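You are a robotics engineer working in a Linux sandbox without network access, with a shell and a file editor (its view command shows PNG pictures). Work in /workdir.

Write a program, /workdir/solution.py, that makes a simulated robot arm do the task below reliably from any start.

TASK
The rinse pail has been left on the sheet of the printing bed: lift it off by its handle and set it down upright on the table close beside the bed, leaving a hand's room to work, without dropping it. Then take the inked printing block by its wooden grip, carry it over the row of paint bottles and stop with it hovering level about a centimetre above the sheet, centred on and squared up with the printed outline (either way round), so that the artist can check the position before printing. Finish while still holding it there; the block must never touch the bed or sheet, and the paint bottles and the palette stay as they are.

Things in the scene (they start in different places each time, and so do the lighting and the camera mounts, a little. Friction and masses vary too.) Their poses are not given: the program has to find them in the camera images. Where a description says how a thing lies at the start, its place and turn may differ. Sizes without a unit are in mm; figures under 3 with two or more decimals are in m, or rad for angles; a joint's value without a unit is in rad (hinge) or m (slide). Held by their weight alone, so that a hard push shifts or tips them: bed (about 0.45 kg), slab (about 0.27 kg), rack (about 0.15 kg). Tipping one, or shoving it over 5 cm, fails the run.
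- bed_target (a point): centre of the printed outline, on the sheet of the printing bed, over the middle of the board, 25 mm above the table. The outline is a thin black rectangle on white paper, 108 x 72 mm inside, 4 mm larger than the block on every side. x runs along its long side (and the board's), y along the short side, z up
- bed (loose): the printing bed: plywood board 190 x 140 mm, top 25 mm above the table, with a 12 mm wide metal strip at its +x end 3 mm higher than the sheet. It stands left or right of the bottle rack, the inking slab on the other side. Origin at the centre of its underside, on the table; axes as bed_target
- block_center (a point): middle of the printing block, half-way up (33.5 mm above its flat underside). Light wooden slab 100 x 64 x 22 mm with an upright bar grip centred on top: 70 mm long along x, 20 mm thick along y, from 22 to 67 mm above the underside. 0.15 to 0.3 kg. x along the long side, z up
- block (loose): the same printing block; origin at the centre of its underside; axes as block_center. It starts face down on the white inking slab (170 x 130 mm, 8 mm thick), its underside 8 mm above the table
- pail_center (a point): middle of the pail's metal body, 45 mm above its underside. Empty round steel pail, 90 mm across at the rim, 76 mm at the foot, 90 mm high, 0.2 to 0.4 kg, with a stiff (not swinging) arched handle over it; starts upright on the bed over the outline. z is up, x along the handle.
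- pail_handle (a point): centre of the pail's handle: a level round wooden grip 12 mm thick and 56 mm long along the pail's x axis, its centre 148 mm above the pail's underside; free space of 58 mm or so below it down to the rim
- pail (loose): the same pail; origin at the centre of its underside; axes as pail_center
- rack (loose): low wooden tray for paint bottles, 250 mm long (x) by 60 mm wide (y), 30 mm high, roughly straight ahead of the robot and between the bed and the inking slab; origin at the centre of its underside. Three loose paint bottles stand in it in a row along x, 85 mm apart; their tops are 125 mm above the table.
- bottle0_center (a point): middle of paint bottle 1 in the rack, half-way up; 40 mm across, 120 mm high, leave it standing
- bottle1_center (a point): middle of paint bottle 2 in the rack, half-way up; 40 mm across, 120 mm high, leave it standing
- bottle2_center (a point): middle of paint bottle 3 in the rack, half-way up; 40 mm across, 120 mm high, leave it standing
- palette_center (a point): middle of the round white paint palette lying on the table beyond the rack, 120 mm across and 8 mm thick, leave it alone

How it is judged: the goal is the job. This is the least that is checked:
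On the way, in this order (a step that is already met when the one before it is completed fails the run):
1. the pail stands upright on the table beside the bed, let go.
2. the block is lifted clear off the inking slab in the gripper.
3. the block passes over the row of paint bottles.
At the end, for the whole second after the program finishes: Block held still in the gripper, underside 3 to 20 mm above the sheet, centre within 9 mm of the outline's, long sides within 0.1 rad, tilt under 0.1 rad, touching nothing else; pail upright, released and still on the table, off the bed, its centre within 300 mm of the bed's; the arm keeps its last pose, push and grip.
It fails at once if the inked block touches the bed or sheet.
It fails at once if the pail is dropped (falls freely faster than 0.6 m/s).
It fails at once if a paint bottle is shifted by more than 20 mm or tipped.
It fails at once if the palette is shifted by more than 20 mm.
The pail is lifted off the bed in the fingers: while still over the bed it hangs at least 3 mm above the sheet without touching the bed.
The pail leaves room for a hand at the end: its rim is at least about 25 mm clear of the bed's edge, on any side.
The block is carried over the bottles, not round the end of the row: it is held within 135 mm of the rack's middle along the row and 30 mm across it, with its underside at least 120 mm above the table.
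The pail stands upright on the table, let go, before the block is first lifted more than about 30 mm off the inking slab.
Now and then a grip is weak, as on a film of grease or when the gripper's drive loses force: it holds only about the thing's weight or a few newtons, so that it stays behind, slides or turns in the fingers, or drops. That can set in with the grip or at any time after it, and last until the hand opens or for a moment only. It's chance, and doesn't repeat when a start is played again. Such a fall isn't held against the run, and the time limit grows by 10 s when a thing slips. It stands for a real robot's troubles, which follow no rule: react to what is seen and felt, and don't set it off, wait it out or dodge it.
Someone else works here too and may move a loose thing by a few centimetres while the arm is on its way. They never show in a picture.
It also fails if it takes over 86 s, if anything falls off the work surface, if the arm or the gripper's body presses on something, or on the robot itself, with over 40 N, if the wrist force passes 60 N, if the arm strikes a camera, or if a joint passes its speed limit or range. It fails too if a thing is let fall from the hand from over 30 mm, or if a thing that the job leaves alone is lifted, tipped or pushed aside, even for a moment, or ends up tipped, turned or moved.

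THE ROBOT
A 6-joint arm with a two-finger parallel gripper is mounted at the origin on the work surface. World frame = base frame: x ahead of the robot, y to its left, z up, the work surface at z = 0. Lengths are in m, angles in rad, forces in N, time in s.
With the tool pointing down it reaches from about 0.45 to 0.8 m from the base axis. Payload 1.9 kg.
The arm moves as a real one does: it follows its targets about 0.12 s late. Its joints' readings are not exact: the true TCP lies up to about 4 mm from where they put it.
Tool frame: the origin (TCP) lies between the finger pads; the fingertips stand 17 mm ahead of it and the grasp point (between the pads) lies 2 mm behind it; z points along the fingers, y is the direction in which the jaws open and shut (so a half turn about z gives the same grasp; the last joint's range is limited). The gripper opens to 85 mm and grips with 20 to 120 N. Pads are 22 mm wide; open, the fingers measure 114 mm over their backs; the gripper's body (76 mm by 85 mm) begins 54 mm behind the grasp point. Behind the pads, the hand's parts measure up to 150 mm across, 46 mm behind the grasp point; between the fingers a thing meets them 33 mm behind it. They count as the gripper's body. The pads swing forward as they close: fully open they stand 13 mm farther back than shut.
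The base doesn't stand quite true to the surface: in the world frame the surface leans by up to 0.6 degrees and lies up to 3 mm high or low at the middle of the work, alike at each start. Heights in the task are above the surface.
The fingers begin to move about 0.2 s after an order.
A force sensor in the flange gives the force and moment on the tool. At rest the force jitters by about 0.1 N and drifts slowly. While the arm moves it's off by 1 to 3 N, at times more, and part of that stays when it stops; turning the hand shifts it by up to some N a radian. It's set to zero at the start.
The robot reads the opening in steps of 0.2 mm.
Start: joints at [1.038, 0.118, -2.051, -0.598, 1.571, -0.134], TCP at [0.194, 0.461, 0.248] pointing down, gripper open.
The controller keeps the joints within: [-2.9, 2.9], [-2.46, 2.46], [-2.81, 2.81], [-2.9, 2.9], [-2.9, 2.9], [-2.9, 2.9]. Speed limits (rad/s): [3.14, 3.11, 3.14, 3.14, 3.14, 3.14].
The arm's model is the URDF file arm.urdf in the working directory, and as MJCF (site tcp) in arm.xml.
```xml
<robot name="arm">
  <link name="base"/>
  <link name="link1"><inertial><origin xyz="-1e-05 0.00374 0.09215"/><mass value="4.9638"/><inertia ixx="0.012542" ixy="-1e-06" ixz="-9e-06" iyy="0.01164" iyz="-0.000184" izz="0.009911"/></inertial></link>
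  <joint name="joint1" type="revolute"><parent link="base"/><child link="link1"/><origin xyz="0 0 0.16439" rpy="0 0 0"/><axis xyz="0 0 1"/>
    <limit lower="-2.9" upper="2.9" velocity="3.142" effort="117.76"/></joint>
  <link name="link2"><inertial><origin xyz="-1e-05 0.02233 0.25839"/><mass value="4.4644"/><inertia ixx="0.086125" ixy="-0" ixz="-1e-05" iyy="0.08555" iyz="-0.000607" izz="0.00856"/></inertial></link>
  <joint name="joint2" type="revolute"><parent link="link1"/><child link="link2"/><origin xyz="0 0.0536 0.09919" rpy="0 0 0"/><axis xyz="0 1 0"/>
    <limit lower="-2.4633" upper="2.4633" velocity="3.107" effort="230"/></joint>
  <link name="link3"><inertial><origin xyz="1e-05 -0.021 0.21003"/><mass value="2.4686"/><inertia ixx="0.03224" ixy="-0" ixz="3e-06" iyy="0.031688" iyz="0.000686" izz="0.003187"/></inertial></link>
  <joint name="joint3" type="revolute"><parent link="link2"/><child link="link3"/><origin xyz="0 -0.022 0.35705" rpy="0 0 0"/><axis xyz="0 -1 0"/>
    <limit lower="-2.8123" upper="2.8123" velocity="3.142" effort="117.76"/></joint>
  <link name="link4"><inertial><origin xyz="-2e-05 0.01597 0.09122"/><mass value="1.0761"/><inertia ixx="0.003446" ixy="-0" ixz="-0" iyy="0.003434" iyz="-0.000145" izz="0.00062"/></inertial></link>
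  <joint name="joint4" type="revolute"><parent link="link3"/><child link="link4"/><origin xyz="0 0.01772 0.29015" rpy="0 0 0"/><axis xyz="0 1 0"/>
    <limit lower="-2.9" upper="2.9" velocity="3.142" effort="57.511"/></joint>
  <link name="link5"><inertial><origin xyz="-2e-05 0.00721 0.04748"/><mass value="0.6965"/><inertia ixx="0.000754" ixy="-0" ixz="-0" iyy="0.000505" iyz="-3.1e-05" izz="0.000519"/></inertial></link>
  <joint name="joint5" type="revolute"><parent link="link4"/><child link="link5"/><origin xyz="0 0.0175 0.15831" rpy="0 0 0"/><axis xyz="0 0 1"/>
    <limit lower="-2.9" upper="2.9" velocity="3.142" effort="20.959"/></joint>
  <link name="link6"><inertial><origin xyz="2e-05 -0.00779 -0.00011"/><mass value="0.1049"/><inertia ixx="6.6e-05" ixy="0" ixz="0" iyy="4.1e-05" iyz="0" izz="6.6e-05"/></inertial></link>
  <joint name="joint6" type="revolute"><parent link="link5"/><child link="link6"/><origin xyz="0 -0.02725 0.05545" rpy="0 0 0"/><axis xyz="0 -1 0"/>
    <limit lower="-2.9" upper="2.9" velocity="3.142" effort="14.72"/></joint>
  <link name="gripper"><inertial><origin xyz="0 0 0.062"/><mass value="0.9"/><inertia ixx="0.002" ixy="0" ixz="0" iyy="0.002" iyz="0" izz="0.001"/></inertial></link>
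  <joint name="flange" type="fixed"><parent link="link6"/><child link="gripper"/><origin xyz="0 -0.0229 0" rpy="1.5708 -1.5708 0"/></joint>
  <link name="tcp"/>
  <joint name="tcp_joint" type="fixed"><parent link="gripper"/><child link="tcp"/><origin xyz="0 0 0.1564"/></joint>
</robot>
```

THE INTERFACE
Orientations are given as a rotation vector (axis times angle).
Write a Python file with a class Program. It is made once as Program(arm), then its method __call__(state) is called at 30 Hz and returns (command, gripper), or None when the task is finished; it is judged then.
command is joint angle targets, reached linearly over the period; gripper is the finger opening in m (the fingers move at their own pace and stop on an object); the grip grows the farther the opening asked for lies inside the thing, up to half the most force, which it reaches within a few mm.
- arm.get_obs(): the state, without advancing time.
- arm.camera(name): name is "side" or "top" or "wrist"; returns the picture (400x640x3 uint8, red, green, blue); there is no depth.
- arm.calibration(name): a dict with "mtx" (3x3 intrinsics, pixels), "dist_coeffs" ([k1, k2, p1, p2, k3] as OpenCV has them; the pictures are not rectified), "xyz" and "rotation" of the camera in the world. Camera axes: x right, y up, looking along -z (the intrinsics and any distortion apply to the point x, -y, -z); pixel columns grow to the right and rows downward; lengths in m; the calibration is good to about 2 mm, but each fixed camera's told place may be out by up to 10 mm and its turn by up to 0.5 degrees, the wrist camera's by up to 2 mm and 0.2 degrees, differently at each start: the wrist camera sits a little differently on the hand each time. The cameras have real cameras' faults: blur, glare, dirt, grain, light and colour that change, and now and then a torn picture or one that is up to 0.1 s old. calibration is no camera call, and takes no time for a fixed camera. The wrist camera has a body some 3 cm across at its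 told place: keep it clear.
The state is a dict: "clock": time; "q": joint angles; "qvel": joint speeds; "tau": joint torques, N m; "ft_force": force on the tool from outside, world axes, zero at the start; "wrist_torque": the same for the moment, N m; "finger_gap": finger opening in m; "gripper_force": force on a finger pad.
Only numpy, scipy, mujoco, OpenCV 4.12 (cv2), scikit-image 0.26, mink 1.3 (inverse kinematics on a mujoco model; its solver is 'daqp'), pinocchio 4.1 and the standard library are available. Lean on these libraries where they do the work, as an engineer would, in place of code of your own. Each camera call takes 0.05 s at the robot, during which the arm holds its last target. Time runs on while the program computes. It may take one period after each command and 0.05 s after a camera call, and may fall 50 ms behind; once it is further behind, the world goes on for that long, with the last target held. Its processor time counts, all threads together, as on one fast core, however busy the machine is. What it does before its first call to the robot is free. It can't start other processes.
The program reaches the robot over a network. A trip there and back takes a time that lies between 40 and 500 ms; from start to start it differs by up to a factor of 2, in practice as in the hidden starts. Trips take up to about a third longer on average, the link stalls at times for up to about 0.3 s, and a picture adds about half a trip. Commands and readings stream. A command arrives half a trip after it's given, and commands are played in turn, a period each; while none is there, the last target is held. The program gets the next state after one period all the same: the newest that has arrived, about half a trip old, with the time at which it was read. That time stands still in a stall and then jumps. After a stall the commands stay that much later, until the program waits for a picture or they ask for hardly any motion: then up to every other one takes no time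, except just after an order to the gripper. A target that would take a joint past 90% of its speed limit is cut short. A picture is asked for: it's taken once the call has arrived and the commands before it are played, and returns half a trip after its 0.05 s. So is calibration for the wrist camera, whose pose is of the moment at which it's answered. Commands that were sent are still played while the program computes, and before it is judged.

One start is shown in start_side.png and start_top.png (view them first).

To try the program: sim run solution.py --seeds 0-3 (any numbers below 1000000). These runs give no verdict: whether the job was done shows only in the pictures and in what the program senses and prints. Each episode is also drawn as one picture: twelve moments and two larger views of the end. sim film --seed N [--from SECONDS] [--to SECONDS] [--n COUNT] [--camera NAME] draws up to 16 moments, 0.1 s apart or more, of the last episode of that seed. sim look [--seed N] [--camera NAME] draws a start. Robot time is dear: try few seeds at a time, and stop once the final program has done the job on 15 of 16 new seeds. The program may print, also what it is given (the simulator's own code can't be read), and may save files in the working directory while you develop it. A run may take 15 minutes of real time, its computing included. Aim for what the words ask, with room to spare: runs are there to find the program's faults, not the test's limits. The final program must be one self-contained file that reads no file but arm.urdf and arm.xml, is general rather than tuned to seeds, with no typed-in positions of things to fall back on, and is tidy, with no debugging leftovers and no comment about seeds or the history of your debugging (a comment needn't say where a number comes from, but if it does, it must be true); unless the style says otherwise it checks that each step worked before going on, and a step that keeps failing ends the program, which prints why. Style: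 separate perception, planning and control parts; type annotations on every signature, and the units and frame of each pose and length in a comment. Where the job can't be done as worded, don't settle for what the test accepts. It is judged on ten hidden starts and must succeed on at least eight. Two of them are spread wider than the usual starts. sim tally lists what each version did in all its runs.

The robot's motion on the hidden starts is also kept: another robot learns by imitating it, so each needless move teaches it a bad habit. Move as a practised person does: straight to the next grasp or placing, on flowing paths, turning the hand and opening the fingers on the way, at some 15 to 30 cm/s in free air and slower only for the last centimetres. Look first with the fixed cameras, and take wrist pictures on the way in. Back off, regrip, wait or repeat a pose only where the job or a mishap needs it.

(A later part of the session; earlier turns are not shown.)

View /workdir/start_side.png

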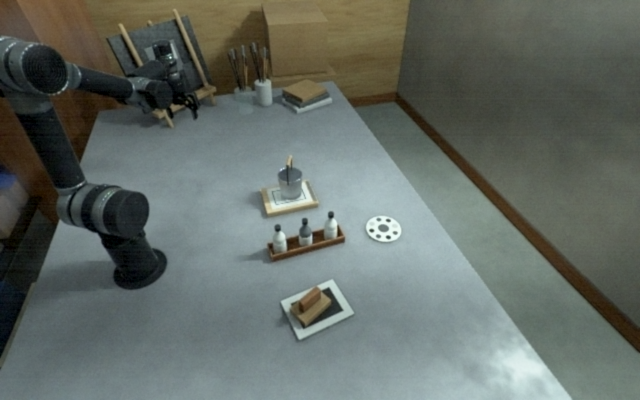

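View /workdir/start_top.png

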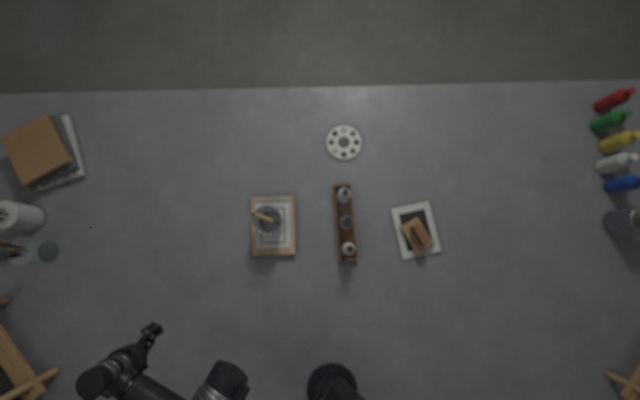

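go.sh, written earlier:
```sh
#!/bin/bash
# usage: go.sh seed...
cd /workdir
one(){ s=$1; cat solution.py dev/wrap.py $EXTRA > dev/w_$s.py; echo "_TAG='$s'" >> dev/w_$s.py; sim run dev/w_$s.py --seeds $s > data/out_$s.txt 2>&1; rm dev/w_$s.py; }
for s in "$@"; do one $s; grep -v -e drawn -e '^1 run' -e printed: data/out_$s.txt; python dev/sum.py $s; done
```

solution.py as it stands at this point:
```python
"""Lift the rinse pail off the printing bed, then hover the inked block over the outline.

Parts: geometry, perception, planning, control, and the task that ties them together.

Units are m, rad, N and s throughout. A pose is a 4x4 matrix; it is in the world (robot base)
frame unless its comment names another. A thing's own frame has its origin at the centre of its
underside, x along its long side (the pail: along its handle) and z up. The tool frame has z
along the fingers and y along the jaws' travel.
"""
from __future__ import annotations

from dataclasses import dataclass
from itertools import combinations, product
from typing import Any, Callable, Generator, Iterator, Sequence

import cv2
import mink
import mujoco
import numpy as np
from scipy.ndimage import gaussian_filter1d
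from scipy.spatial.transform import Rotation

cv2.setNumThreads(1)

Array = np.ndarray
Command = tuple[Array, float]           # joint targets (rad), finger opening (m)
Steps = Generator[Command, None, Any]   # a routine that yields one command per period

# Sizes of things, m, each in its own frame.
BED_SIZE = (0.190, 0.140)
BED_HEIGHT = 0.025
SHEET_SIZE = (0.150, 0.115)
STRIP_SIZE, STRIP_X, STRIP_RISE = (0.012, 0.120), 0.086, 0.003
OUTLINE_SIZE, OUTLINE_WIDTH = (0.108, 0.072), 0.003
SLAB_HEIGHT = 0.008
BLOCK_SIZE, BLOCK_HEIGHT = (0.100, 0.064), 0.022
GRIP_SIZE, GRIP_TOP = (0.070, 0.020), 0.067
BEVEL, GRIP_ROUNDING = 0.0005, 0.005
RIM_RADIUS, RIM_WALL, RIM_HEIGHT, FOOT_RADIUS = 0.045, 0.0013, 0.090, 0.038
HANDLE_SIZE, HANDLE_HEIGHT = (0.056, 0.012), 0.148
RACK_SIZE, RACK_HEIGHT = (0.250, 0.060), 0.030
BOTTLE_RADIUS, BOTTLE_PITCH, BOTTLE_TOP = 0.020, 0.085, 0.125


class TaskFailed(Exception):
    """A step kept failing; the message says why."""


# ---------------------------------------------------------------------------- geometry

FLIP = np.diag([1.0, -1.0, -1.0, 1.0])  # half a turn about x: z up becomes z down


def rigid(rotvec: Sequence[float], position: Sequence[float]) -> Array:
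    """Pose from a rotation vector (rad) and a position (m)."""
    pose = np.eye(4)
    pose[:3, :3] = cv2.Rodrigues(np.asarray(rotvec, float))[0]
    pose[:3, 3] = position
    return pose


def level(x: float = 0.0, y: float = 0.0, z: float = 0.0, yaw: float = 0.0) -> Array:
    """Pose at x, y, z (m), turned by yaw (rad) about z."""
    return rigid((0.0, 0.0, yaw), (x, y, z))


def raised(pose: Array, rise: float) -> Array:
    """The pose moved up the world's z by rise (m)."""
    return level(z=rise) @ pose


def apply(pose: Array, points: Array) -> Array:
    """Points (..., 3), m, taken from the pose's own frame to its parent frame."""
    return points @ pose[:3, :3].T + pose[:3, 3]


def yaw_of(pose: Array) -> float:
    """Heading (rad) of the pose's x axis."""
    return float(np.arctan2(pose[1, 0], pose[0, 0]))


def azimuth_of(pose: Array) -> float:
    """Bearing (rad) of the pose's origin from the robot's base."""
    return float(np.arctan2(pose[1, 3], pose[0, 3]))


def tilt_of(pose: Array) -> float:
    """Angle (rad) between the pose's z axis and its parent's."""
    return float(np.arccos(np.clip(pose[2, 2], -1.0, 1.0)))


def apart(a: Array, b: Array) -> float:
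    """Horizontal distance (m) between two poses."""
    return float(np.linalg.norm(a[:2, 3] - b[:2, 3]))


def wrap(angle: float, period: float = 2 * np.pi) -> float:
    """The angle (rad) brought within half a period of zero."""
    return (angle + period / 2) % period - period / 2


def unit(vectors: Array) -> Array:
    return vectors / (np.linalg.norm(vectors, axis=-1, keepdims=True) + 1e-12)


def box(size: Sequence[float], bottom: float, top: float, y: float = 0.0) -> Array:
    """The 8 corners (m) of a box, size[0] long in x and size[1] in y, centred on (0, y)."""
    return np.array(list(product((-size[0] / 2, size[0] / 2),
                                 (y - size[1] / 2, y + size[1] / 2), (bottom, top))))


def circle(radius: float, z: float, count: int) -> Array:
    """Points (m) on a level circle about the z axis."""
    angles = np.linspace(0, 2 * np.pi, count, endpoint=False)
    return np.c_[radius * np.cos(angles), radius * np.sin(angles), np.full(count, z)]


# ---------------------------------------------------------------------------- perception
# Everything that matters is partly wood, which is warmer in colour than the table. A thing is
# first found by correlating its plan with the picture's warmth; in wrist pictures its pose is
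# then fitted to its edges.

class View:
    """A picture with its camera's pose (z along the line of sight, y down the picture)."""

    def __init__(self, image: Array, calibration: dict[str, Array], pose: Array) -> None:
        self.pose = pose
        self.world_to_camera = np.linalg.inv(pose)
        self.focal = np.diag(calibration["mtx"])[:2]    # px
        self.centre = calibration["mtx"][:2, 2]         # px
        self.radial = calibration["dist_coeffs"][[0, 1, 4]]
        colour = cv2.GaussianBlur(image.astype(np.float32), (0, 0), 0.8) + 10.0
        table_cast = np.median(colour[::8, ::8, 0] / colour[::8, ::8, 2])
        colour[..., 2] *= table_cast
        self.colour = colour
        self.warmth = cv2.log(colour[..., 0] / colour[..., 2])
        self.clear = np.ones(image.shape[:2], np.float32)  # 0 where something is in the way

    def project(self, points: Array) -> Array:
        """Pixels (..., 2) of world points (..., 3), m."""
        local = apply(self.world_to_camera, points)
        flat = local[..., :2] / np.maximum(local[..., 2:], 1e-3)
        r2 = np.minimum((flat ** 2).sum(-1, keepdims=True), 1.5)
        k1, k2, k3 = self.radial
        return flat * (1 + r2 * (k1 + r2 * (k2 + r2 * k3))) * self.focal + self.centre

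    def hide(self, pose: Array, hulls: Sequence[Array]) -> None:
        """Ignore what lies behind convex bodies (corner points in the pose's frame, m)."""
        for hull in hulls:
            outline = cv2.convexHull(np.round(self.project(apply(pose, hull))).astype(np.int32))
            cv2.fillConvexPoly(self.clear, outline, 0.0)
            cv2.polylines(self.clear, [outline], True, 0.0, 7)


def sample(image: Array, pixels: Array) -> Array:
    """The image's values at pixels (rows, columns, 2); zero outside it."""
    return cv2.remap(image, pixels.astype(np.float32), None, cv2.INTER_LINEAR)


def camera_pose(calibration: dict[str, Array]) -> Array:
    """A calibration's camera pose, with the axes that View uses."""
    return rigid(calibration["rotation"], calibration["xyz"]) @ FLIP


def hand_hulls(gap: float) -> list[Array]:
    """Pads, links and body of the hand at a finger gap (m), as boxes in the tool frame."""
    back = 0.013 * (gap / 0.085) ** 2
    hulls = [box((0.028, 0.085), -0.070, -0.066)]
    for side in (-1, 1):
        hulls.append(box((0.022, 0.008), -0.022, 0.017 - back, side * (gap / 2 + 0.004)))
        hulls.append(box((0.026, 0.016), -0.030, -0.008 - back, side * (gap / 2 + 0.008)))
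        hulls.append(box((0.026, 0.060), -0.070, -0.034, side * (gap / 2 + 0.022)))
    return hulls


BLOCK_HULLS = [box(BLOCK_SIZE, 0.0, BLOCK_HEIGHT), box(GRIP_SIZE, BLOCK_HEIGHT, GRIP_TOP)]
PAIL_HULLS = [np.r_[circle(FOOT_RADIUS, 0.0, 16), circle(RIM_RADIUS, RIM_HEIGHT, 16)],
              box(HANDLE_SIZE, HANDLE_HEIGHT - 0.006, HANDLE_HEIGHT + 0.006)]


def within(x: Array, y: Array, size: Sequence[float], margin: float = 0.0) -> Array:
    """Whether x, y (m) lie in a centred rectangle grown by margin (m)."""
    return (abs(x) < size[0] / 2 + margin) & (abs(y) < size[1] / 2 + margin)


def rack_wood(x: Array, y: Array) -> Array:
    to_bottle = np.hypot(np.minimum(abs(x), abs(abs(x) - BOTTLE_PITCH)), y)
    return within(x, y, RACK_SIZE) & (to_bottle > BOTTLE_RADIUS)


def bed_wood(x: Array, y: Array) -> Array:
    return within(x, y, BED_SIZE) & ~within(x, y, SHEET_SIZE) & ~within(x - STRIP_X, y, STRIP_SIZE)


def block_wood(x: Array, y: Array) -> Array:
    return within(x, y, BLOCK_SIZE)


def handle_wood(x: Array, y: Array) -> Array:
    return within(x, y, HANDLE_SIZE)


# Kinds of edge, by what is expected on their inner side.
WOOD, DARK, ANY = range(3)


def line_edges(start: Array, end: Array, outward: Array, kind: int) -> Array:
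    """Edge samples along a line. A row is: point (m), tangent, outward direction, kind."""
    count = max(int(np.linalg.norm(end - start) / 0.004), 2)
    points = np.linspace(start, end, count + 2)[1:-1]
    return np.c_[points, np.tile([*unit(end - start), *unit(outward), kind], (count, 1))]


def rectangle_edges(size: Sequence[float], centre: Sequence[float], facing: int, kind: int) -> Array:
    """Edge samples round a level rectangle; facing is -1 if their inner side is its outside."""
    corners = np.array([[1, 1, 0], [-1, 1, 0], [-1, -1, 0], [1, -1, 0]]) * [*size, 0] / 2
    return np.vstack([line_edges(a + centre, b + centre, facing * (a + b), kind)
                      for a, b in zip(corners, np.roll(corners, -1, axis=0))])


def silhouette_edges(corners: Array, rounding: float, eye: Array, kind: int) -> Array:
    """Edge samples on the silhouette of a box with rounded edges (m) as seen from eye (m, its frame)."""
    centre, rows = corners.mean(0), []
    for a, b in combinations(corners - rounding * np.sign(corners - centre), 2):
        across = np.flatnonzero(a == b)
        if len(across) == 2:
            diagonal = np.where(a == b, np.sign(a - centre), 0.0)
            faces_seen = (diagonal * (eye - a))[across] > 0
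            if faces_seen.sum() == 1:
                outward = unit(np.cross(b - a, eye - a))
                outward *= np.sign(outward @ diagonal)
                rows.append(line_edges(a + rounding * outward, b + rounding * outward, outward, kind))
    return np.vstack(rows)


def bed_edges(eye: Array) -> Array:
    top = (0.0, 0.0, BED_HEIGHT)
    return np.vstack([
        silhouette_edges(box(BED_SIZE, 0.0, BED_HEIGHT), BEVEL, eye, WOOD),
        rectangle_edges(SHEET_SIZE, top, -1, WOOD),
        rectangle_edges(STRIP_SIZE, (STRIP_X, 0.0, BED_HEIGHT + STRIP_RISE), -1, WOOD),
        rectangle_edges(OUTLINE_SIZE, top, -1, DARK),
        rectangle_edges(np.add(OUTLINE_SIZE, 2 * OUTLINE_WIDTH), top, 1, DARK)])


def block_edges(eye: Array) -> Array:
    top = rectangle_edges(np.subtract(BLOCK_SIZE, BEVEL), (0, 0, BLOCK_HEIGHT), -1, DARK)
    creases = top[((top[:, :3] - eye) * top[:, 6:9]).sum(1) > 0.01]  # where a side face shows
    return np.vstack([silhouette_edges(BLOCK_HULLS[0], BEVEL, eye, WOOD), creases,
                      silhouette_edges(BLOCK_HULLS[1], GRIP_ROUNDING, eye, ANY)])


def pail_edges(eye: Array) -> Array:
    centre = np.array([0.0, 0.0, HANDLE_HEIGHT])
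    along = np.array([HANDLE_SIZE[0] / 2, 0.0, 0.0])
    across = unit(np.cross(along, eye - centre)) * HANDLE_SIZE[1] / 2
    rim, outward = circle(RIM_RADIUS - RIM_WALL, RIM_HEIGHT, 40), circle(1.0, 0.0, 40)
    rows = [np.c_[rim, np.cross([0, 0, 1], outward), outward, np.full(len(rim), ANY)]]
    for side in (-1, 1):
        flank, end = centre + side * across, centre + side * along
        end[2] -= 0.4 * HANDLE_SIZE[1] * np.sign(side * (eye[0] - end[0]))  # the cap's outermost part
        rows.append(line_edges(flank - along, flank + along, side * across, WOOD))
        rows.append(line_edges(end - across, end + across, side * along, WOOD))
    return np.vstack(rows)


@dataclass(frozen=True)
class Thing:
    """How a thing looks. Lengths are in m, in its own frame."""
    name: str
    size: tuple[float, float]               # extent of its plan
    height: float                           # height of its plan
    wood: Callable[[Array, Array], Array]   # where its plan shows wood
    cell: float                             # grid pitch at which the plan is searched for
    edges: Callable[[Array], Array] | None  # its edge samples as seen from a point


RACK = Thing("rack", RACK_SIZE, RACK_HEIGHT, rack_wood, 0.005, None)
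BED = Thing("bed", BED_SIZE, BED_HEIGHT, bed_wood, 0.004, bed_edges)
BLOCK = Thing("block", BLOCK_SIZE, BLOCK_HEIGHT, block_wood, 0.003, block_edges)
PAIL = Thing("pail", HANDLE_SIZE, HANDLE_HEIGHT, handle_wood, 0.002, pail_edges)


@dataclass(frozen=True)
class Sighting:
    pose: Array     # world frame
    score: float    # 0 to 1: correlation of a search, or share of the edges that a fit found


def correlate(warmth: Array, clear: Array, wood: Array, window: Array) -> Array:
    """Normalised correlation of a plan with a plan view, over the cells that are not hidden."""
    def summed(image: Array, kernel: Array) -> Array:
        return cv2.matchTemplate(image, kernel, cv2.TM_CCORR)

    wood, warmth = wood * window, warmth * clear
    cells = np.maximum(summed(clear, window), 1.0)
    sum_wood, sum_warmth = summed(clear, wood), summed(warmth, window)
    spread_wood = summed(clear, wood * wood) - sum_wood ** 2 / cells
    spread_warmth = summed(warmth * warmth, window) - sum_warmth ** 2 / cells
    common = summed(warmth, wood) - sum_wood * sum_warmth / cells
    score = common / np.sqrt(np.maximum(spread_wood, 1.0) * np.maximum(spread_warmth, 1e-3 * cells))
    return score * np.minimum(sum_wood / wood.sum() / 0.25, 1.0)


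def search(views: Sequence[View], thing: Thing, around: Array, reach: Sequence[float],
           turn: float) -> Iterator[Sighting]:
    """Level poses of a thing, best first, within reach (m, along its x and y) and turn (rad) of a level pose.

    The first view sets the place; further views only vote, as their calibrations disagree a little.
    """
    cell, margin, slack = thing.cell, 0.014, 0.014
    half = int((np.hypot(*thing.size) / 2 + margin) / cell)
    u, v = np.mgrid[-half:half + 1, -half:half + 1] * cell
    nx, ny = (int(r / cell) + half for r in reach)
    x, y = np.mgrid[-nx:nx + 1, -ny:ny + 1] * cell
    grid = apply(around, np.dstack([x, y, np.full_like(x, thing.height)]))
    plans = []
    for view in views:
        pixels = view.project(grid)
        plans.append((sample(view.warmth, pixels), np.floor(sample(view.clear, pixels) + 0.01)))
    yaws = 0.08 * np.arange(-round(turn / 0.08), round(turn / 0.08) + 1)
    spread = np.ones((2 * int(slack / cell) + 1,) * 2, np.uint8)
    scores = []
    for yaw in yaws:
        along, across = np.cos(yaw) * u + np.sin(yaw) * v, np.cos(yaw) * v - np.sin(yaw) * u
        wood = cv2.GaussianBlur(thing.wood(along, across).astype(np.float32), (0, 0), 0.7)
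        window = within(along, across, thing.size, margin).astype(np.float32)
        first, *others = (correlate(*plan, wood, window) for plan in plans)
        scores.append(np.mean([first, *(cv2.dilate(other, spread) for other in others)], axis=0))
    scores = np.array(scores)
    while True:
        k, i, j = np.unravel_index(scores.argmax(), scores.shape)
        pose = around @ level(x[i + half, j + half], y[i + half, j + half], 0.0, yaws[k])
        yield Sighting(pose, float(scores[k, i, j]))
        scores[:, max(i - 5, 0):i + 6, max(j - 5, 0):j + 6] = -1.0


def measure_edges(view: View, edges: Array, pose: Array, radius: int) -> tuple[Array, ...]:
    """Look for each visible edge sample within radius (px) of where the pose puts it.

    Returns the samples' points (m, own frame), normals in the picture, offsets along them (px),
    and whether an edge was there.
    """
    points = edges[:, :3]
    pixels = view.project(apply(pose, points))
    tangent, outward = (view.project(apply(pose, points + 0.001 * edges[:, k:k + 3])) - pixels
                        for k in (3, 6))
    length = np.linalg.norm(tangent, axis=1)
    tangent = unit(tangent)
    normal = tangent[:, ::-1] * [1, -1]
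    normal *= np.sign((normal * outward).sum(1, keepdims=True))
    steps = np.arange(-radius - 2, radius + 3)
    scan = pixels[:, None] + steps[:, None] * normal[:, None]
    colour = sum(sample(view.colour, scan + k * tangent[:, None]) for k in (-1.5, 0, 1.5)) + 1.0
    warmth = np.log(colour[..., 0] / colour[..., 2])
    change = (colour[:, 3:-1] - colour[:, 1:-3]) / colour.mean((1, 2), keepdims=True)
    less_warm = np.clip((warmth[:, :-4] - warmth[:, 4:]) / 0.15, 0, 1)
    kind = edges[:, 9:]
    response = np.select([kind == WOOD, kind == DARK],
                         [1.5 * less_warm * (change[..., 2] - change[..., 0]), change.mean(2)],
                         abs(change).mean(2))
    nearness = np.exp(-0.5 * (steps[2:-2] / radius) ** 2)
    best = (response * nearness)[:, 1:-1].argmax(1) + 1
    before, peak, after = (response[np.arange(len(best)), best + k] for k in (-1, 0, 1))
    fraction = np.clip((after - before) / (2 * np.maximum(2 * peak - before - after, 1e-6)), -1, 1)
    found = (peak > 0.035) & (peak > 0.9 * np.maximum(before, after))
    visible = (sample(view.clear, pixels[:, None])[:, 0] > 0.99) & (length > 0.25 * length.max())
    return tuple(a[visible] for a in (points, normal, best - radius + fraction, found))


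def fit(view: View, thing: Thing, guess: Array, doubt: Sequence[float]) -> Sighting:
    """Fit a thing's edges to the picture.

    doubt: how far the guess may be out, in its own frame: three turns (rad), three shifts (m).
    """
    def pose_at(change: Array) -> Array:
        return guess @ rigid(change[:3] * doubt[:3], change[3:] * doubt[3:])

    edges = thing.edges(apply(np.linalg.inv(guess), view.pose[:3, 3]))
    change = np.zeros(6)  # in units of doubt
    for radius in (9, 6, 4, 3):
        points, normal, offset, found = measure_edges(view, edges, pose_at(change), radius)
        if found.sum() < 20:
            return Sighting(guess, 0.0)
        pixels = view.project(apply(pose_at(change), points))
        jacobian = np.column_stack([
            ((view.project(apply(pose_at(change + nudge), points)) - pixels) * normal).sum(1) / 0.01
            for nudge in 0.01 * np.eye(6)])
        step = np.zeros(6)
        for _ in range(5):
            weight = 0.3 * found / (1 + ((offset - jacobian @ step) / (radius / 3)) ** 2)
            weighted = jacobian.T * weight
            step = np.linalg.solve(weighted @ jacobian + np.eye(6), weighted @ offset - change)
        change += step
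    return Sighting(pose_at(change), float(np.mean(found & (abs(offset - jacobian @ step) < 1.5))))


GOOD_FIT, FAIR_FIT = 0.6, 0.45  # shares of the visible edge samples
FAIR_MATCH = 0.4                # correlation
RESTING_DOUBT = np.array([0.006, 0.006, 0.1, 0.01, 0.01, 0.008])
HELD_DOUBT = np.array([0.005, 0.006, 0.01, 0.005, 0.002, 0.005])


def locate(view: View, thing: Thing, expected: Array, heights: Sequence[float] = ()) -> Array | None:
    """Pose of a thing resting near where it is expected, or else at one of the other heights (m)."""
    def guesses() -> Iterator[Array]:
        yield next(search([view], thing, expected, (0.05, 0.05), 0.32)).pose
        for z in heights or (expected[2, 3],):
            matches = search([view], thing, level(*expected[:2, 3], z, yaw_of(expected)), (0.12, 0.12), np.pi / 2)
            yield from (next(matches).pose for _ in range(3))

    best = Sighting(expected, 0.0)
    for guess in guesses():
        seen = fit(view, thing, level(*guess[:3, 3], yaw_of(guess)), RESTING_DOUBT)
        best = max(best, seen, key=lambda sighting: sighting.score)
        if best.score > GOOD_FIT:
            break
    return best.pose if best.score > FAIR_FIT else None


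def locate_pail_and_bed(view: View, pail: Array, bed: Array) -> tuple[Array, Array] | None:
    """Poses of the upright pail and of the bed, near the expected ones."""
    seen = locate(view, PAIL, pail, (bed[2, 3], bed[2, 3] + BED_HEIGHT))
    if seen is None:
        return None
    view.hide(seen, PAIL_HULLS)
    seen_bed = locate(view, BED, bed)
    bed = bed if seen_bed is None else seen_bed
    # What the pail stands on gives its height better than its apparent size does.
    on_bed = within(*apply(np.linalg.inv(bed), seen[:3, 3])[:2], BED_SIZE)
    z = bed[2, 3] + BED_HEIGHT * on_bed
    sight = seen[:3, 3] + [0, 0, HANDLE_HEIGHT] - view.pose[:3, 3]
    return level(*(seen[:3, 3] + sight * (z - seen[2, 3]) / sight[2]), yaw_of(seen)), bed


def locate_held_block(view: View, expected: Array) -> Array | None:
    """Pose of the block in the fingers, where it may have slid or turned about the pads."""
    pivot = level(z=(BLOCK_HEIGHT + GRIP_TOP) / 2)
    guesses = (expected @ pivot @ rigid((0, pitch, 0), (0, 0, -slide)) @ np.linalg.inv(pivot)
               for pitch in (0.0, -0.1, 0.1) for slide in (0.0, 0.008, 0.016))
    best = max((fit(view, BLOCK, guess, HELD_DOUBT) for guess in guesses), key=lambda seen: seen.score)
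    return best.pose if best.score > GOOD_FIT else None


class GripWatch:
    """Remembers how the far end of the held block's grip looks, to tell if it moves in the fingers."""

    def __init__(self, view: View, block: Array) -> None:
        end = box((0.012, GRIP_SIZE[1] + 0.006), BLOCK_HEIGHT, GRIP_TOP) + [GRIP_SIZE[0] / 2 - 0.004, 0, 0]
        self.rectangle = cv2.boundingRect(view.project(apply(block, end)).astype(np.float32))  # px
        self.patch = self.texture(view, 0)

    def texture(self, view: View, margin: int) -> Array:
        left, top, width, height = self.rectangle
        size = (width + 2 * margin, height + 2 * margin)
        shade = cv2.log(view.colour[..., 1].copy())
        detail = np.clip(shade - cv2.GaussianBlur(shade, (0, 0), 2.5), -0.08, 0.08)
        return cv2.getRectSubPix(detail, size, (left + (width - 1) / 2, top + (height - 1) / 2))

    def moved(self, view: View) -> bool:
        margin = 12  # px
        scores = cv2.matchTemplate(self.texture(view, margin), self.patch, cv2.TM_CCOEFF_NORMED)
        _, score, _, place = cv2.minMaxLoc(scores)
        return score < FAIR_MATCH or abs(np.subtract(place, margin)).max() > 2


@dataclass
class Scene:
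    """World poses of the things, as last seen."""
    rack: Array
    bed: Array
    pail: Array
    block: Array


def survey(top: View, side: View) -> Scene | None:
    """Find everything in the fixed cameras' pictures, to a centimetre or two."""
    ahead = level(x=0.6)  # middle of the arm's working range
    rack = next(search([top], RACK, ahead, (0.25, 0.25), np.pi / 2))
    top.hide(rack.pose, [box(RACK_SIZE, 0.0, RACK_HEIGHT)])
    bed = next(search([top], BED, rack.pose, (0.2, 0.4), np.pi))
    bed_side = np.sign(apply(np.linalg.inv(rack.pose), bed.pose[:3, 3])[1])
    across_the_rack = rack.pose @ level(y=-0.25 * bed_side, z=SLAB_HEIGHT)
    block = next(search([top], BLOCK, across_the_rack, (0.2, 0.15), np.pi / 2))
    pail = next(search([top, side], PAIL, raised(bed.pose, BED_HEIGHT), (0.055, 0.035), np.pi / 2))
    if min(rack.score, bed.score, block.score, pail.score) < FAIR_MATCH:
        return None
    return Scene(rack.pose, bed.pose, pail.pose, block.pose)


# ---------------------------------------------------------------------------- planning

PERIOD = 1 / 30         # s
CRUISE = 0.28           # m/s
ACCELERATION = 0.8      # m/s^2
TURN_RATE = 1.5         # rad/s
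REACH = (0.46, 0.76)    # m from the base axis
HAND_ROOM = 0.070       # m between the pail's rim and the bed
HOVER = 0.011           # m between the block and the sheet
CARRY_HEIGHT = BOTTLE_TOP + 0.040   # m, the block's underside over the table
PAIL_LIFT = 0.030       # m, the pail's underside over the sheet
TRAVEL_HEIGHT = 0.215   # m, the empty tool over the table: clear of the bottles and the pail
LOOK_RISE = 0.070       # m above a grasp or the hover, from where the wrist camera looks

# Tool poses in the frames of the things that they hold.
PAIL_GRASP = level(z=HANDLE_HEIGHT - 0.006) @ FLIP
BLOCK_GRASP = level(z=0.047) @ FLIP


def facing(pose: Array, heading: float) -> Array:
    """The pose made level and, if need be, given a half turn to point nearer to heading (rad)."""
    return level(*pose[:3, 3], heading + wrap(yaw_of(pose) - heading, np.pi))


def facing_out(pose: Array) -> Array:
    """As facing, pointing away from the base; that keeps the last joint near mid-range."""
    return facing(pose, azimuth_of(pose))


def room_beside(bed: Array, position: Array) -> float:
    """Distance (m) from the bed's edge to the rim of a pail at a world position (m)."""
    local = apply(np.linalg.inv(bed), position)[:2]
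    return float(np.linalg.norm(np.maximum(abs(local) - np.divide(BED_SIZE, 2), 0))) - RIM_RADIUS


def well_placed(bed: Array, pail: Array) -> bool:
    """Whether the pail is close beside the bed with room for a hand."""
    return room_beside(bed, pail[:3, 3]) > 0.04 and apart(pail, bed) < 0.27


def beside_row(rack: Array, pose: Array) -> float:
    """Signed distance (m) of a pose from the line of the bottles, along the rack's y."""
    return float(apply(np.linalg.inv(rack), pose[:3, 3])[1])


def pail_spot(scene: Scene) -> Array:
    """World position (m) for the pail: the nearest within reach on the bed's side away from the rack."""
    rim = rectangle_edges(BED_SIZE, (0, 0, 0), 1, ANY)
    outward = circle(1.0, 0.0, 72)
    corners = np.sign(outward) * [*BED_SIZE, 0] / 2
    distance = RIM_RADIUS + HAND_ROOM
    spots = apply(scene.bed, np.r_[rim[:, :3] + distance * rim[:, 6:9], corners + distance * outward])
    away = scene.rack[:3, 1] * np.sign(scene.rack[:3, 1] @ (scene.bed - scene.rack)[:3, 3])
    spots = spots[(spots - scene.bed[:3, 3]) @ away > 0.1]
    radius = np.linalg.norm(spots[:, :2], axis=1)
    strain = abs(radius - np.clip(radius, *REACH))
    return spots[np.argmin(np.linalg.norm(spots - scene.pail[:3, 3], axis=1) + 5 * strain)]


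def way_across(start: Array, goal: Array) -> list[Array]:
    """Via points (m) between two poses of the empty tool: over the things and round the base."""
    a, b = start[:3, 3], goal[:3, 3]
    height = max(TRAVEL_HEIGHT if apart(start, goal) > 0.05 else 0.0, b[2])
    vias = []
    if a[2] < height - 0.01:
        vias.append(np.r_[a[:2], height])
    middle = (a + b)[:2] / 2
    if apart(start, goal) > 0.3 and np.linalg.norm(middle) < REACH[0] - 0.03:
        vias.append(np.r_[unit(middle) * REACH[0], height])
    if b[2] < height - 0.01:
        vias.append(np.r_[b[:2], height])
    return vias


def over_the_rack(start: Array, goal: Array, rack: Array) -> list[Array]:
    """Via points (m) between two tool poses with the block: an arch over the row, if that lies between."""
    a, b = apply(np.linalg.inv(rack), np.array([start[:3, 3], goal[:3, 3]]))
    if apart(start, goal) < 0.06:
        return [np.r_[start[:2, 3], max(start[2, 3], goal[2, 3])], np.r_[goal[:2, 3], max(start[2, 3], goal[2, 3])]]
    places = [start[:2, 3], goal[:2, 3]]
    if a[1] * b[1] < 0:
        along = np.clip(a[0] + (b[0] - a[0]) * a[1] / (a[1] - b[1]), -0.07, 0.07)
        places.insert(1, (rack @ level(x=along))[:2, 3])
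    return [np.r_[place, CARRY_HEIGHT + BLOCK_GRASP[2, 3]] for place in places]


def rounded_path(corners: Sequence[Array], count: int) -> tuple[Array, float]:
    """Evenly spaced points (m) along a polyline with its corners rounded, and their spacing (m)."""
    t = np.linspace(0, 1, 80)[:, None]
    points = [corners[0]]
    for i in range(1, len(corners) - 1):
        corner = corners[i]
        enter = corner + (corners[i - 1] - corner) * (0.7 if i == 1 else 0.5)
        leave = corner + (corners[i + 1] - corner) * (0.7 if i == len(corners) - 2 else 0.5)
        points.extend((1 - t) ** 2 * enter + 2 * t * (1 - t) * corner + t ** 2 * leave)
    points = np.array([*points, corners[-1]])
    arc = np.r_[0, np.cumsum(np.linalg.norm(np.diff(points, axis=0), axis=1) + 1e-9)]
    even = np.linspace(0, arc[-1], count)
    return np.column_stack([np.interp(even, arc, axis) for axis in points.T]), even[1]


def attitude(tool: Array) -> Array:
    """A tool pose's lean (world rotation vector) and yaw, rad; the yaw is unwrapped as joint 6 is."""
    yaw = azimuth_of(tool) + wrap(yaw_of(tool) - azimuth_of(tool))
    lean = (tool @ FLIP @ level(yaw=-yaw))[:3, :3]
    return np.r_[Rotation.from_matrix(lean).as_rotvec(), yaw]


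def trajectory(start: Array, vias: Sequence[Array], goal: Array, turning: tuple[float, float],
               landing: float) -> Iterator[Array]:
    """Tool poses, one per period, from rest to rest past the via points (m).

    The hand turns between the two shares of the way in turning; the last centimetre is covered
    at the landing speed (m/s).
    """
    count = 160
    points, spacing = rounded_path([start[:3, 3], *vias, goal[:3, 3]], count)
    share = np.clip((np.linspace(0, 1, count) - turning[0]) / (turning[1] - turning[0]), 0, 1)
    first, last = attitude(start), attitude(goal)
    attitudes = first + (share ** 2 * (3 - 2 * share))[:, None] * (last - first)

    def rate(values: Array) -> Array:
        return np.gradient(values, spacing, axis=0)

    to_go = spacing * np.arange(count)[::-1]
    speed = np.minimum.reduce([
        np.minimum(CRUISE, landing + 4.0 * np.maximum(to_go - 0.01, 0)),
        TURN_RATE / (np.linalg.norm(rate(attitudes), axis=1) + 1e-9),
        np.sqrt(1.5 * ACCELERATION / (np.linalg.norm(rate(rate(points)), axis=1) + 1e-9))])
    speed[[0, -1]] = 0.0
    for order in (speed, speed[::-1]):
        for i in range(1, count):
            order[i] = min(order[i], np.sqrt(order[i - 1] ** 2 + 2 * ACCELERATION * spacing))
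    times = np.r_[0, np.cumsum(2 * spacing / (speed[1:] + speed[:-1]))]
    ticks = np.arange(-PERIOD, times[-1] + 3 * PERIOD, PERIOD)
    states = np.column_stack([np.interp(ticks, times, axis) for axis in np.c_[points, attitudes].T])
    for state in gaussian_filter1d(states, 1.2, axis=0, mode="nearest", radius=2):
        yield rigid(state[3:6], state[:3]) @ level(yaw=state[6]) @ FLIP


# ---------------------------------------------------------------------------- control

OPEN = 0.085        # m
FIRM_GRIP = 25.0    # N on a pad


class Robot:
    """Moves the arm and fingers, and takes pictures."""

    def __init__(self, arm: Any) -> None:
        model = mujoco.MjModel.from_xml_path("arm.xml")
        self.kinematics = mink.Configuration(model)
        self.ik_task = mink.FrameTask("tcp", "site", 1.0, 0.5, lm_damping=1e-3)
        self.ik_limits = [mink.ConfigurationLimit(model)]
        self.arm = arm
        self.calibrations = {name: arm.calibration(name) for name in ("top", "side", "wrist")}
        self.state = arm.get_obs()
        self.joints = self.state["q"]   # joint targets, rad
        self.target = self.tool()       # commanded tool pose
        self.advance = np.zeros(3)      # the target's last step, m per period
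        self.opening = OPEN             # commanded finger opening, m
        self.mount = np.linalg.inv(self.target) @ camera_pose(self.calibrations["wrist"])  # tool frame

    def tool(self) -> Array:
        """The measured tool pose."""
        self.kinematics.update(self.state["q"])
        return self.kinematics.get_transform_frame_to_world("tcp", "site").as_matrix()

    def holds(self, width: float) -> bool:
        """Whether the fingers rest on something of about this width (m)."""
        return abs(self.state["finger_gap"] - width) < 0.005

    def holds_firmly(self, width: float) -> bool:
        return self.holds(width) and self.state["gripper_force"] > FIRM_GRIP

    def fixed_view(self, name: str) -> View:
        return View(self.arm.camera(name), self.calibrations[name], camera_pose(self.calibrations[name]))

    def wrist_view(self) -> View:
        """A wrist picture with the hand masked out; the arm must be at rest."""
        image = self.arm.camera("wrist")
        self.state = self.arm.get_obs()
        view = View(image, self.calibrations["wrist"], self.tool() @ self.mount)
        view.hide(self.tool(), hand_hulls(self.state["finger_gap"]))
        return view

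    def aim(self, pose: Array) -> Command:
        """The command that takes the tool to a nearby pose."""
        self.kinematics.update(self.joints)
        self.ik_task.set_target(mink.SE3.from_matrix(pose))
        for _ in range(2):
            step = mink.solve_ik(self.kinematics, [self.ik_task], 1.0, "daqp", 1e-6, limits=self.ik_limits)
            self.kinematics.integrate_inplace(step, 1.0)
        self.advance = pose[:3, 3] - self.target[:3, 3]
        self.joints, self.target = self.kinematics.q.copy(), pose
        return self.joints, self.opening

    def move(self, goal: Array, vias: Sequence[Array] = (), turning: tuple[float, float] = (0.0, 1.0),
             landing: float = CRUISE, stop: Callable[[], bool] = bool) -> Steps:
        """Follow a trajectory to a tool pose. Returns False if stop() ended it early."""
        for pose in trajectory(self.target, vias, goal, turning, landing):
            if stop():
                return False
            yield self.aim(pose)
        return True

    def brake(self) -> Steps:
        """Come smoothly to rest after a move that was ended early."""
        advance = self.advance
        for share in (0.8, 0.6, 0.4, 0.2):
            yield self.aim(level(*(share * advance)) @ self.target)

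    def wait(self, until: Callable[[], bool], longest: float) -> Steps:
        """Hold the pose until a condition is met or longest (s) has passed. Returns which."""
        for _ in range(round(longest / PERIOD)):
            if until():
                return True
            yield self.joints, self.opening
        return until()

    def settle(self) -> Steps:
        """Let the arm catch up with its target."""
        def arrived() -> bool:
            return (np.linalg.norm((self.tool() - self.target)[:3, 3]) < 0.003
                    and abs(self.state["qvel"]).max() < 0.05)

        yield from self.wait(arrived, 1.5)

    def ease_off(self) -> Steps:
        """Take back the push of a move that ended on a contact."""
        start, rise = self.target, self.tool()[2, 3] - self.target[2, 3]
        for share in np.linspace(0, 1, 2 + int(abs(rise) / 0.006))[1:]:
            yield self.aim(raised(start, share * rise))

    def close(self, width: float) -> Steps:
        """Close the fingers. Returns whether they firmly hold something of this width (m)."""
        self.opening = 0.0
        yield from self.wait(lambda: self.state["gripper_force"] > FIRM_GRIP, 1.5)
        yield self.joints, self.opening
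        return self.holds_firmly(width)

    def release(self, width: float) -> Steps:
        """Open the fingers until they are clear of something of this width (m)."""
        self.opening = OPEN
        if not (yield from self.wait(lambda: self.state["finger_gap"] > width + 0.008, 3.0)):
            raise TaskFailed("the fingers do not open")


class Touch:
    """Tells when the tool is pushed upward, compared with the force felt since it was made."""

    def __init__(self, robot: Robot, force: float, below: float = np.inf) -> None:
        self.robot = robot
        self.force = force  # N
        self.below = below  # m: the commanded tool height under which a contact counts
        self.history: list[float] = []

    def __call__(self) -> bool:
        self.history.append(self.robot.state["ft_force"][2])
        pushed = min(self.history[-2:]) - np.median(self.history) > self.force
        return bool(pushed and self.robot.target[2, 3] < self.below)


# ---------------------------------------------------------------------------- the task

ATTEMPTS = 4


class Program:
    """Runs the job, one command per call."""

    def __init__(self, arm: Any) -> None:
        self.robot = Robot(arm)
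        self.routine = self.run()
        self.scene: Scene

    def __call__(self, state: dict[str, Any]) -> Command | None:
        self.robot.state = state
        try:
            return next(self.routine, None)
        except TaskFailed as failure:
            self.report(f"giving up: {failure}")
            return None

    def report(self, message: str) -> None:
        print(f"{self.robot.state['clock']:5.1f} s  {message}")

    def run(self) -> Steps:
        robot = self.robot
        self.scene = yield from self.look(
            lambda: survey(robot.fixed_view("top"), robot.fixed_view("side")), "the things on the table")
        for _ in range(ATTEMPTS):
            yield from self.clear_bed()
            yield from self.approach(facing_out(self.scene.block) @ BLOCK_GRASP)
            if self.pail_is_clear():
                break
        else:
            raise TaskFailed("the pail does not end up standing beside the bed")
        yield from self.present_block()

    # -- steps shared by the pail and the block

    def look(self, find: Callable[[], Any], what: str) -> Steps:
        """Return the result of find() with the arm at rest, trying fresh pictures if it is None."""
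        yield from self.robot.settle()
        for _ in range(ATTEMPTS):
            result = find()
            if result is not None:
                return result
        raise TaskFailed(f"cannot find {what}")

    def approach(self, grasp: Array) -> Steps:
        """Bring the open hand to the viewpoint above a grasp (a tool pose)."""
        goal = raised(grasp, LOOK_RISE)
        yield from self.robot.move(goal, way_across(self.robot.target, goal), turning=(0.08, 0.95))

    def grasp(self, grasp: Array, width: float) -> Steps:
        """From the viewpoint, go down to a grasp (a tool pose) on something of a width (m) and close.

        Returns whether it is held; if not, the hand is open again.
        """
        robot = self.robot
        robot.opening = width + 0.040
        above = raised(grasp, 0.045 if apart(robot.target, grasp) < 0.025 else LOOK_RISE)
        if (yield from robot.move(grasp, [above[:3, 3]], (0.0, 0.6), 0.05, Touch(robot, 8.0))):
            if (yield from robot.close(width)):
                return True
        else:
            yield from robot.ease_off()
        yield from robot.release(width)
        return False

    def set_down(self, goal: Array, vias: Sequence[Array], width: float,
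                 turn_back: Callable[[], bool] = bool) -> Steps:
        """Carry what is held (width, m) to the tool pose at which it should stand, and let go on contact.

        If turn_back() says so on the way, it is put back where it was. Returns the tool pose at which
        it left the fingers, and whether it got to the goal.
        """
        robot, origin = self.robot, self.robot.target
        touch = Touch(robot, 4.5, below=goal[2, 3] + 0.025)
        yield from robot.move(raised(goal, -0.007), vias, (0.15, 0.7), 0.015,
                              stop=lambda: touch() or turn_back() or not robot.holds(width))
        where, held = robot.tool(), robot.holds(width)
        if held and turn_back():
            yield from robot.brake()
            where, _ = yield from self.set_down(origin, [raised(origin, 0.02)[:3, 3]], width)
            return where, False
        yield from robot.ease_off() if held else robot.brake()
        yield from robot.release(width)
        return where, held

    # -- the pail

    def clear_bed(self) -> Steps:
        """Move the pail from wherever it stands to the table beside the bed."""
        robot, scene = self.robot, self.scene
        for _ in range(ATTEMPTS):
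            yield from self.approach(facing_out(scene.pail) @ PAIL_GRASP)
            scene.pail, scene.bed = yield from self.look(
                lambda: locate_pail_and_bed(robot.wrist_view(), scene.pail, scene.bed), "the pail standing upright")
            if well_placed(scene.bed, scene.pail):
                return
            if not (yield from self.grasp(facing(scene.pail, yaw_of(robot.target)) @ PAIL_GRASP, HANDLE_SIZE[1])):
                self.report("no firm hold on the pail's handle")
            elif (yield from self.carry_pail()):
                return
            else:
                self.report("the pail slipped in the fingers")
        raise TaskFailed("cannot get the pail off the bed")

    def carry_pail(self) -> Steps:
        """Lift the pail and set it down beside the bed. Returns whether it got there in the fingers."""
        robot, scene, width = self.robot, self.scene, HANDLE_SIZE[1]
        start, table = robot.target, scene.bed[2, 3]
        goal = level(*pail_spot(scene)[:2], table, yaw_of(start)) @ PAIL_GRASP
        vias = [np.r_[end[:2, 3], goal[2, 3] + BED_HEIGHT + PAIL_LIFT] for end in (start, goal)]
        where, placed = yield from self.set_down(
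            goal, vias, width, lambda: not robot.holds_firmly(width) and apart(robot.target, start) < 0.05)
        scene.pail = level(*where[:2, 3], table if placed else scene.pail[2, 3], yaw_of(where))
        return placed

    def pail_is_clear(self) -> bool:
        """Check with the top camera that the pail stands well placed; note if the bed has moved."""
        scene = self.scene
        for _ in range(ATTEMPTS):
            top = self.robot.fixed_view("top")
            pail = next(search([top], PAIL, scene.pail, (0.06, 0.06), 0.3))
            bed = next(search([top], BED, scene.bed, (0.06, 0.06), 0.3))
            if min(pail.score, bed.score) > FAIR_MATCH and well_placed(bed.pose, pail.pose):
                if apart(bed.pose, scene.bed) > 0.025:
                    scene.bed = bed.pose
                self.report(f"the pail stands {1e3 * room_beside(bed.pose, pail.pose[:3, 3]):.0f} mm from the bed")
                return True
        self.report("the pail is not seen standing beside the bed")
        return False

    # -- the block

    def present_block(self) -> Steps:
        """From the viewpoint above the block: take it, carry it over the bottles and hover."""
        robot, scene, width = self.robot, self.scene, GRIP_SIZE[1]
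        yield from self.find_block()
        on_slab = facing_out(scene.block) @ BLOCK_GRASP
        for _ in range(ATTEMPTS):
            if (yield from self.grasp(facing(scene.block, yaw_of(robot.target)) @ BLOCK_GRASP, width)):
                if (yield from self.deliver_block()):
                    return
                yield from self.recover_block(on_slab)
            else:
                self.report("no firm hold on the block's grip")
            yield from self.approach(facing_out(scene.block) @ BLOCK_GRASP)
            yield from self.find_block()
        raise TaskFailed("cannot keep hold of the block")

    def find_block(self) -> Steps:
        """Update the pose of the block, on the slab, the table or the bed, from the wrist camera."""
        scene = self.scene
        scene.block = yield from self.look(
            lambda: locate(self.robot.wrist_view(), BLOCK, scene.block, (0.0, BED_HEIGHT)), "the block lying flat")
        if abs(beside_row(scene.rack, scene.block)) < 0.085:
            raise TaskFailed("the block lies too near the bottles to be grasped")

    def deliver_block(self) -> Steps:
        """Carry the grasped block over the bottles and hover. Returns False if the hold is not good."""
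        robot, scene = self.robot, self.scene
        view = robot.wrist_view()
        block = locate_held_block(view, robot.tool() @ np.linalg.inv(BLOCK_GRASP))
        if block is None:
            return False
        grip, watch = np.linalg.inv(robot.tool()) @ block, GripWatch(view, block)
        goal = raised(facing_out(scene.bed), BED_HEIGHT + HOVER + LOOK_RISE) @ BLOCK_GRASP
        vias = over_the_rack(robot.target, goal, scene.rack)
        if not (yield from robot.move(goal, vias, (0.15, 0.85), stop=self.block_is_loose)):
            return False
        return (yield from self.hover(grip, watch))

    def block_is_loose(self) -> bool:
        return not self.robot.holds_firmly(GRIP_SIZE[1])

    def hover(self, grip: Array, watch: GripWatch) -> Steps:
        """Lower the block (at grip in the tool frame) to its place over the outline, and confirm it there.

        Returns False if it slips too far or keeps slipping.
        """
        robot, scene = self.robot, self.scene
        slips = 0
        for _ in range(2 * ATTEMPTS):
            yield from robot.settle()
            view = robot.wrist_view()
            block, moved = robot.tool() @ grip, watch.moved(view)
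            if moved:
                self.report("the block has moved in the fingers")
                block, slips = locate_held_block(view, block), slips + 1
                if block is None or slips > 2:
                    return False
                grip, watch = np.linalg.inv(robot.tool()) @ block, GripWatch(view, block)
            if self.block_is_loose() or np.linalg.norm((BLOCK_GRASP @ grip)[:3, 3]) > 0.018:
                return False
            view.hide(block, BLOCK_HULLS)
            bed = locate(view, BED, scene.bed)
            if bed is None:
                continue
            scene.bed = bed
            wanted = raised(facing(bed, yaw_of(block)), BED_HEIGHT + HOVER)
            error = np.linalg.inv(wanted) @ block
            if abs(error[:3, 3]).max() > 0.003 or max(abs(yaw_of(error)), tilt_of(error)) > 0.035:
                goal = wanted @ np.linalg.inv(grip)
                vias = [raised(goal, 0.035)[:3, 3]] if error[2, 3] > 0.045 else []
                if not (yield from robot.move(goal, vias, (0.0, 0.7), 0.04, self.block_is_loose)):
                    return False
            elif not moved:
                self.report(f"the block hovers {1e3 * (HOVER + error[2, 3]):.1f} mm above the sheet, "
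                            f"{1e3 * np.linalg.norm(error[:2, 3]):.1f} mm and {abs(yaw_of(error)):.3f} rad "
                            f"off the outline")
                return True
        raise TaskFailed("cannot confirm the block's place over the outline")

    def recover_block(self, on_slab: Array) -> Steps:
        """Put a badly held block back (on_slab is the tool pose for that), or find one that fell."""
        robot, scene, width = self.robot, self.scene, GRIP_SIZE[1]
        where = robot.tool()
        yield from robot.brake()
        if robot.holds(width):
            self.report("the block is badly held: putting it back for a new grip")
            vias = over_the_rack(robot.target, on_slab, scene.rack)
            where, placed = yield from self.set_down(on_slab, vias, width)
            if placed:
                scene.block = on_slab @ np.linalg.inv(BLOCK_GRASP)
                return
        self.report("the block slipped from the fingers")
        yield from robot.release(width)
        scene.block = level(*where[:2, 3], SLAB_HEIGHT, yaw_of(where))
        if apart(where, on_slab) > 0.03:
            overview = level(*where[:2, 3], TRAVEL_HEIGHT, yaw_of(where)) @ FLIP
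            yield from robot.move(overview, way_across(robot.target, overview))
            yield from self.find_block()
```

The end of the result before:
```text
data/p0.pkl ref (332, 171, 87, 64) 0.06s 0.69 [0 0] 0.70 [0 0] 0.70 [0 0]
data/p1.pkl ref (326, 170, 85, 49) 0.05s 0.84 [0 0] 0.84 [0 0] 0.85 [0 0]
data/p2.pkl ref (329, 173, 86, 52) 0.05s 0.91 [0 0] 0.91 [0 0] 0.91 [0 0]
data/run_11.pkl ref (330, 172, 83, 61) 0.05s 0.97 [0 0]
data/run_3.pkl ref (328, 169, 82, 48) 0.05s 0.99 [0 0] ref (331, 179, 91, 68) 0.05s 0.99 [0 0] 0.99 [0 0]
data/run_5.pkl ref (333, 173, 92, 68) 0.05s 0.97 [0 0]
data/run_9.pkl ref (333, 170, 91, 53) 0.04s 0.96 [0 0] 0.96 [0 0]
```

```bash
cd /workdir; python - <<'E'
exec(open('dev/ed.py').read())
between('def locate_held_block','class GripWatch','''def locate_grasped_block(view: View, expected: Array) -> Array | None:
    """Pose of the block just taken in the fingers, or None if it is not where the grasp should put it."""
    seen = fit(view, BLOCK, expected, HELD_DOUBT)
    offset = np.linalg.norm((seen.pose - expected)[:3, 3])
    return seen.pose if seen.score > FAIR_FIT and offset < 0.008 else None


''')
rep("block = locate_held_block(view, robot.tool()","block = locate_grasped_block(view, robot.tool()")
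between('''        Returns False if it slips too far''','''            view.hide(block, BLOCK_HULLS)''','''        Returns False if it slips.
        """
        robot, scene = self.robot, self.scene
        for _ in range(2 * ATTEMPTS):
            yield from robot.settle()
            view = robot.wrist_view()
            if self.block_is_loose() or (watch.moved(view) and watch.moved(robot.wrist_view())):
                return False
            block = robot.tool() @ grip
''')
rep("            elif not moved:\n","            else:\n")
rep("        return [np.r_[start[:2, 3], max(start[2, 3], goal[2, 3])], np.r_[goal[:2, 3], max(start[2, 3], goal[2, 3])]]","        return [np.r_[goal[:2, 3], start[2, 3]]]")
rep("[raised(origin, 0.02)[:3, 3]], width)","[np.r_[origin[:2, 3], robot.target[2, 3]]], width)")
s=s.replace("Callable[[], bool] = bool","Callable[[], bool] = never")
rep('''class Robot:''','''def never() -> bool:
    return False


class Robot:''')
rep('''    bed_side = np.sign(apply(np.linalg.inv(rack.pose), bed.pose[:3, 3])[1])
''','''    bed_side = np.sign(beside_row(rack.pose, bed.pose))
''')
i=s.index('def beside_row'); j=s.index('def pail_spot'); f=s[i:j]; s=s[:i]+s[j:]
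rep('def wrap(angle',f+'def wrap(angle')
save()
E
dev/go.sh 3 4 6 7 8 10
```

```text
seed 3: ran (19.62 s, 0.56 s of it while the program computed)
  peaks (forces smoothed over 0.04 s; joint_speed as a share of its limit): {'wrist_N': 10.5, 'joint_speed': 0.33}
     11.7 s  the pail stands 73 mm from the bed
     18.2 s  the block hovers 10.8 mm above the sheet, 1.3 mm and 0.000 rad off the outline
    FITS 2:pail 0.92 (-5 9 z13.5) 2:bed 0.85 (-3 7 z-3.9) 4:block 0.88 (1 9 z6.6) 5:held 0.65 [0.3 -1.0 -0.5 p0.00] 6:bed 0.90 (-1 5 z-4.2) 7:bed 0.94 (-0 6 z-4.1)
seed 4: ran (19.0 s, 0.54 s of it while the program computed)
  peaks (forces smoothed over 0.04 s; joint_speed as a share of its limit): {'wrist_N': 11.69, 'joint_speed': 0.3}
     10.8 s  the pail stands 73 mm from the bed
     17.6 s  the block hovers 10.6 mm above the sheet, 1.3 mm and 0.001 rad off the outline
    FITS 2:pail 0.82 (3 2 z23.6) 2:bed 0.82 (3 -0 z-7.1) 4:block 0.92 (6 -5 z2.3) 5:held 0.94 [1.0 -1.4 0.4 p0.00] 6:bed 0.94 (2 -2 z-8.0) 7:bed 1.00 (3 -3 z-7.6)
seed 6: ran (18.32 s, 0.51 s of it while the program computed)
  peaks (forces smoothed over 0.04 s; joint_speed as a share of its limit): {'wrist_N': 10.44, 'joint_speed': 0.35}
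     10.3 s  the pail stands 73 mm from the bed
     16.9 s  the block hovers 10.7 mm above the sheet, 1.1 mm and 0.001 rad off the outline
    FITS 2:pail 0.85 (-1 -0 z11.4) 2:bed 0.80 (1 -0 z-5.5) 4:block 0.90 (-4 1 z3.5) 5:held 0.81 [0.6 -1.6 1.3 p0.00] 6:bed 0.78 (1 1 z-6.2) 7:bed 0.94 (2 1 z-5.9)
seed 7: ran (30.3 s, 0.47 s of it while the program computed)
  peaks (forces smoothed over 0.04 s; joint_speed as a share of its limit): {'wrist_N': 24.65, 'joint_speed': 0.36}
     11.1 s  the pail stands 73 mm from the bed
     17.9 s  the block is badly held: putting it back for a new grip
     28.9 s  the block hovers 10.3 mm above the sheet, 1.1 mm and 0.003 rad off the outline
    FITS 2:pail 0.71 (-5 1 z16.7) 2:bed 0.81 (-5 1 z-7.1) 4:block 0.75 (-3 7 z-0.5) 5:held 0.85 [1.1 -1.4 0.3 p-0.00] 6:bed 0.86 (-4 1 z-6.2) 9:block 0.80 (-1 7 z-0.2) 10:held 0.82 [-0.1 -1.4 -0.2 p-0.00] 11:bed 0.83 (-4 1 z-6.1) 12:bed 0.91 (-3 1 z-5.4)
seed 8: ran (19.24 s, 0.56 s of it while the program computed)
  peaks (forces smoothed over 0.04 s; joint_speed as a share of its limit): {'wrist_N': 12.43, 'joint_speed': 0.39}
     11.0 s  the pail stands 71 mm from the bed
     17.8 s  the block hovers 10.6 mm above the sheet, 0.6 mm and 0.003 rad off the outline
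    FITS 2:pail 0.92 (-4 8 z17.9) 2:bed 0.92 (-5 6 z-6.5) 4:block 0.90 (-2 5 z5.1) 5:held 0.74 [0.6 -0.2 -0.1 p0.00] 6:bed 0.96 (-3 7 z-6.4) 7:bed 0.97 (-3 8 z-6.1)
seed 10: ran (18.16 s, 0.57 s of it while the program computed)
  peaks (forces smoothed over 0.04 s; joint_speed as a share of its limit): {'wrist_N': 11.47, 'joint_speed': 0.33}
     10.4 s  the pail stands 73 mm from the bed
     16.8 s  the block hovers 11.3 mm above the sheet, 1.5 mm and 0.001 rad off the outline
    FITS 2:pail 0.88 (-7 -3 z9.6) 2:bed 0.91 (-3 -3 z-7.4) 4:block 0.84 (1 -4 z6.0) 5:held 0.76 [0.4 -0.6 -5.4 p0.00] 6:bed 0.89 (-2 -2 z-7.0) 7:bed 0.92 (-2 -3 z-7.3)
```

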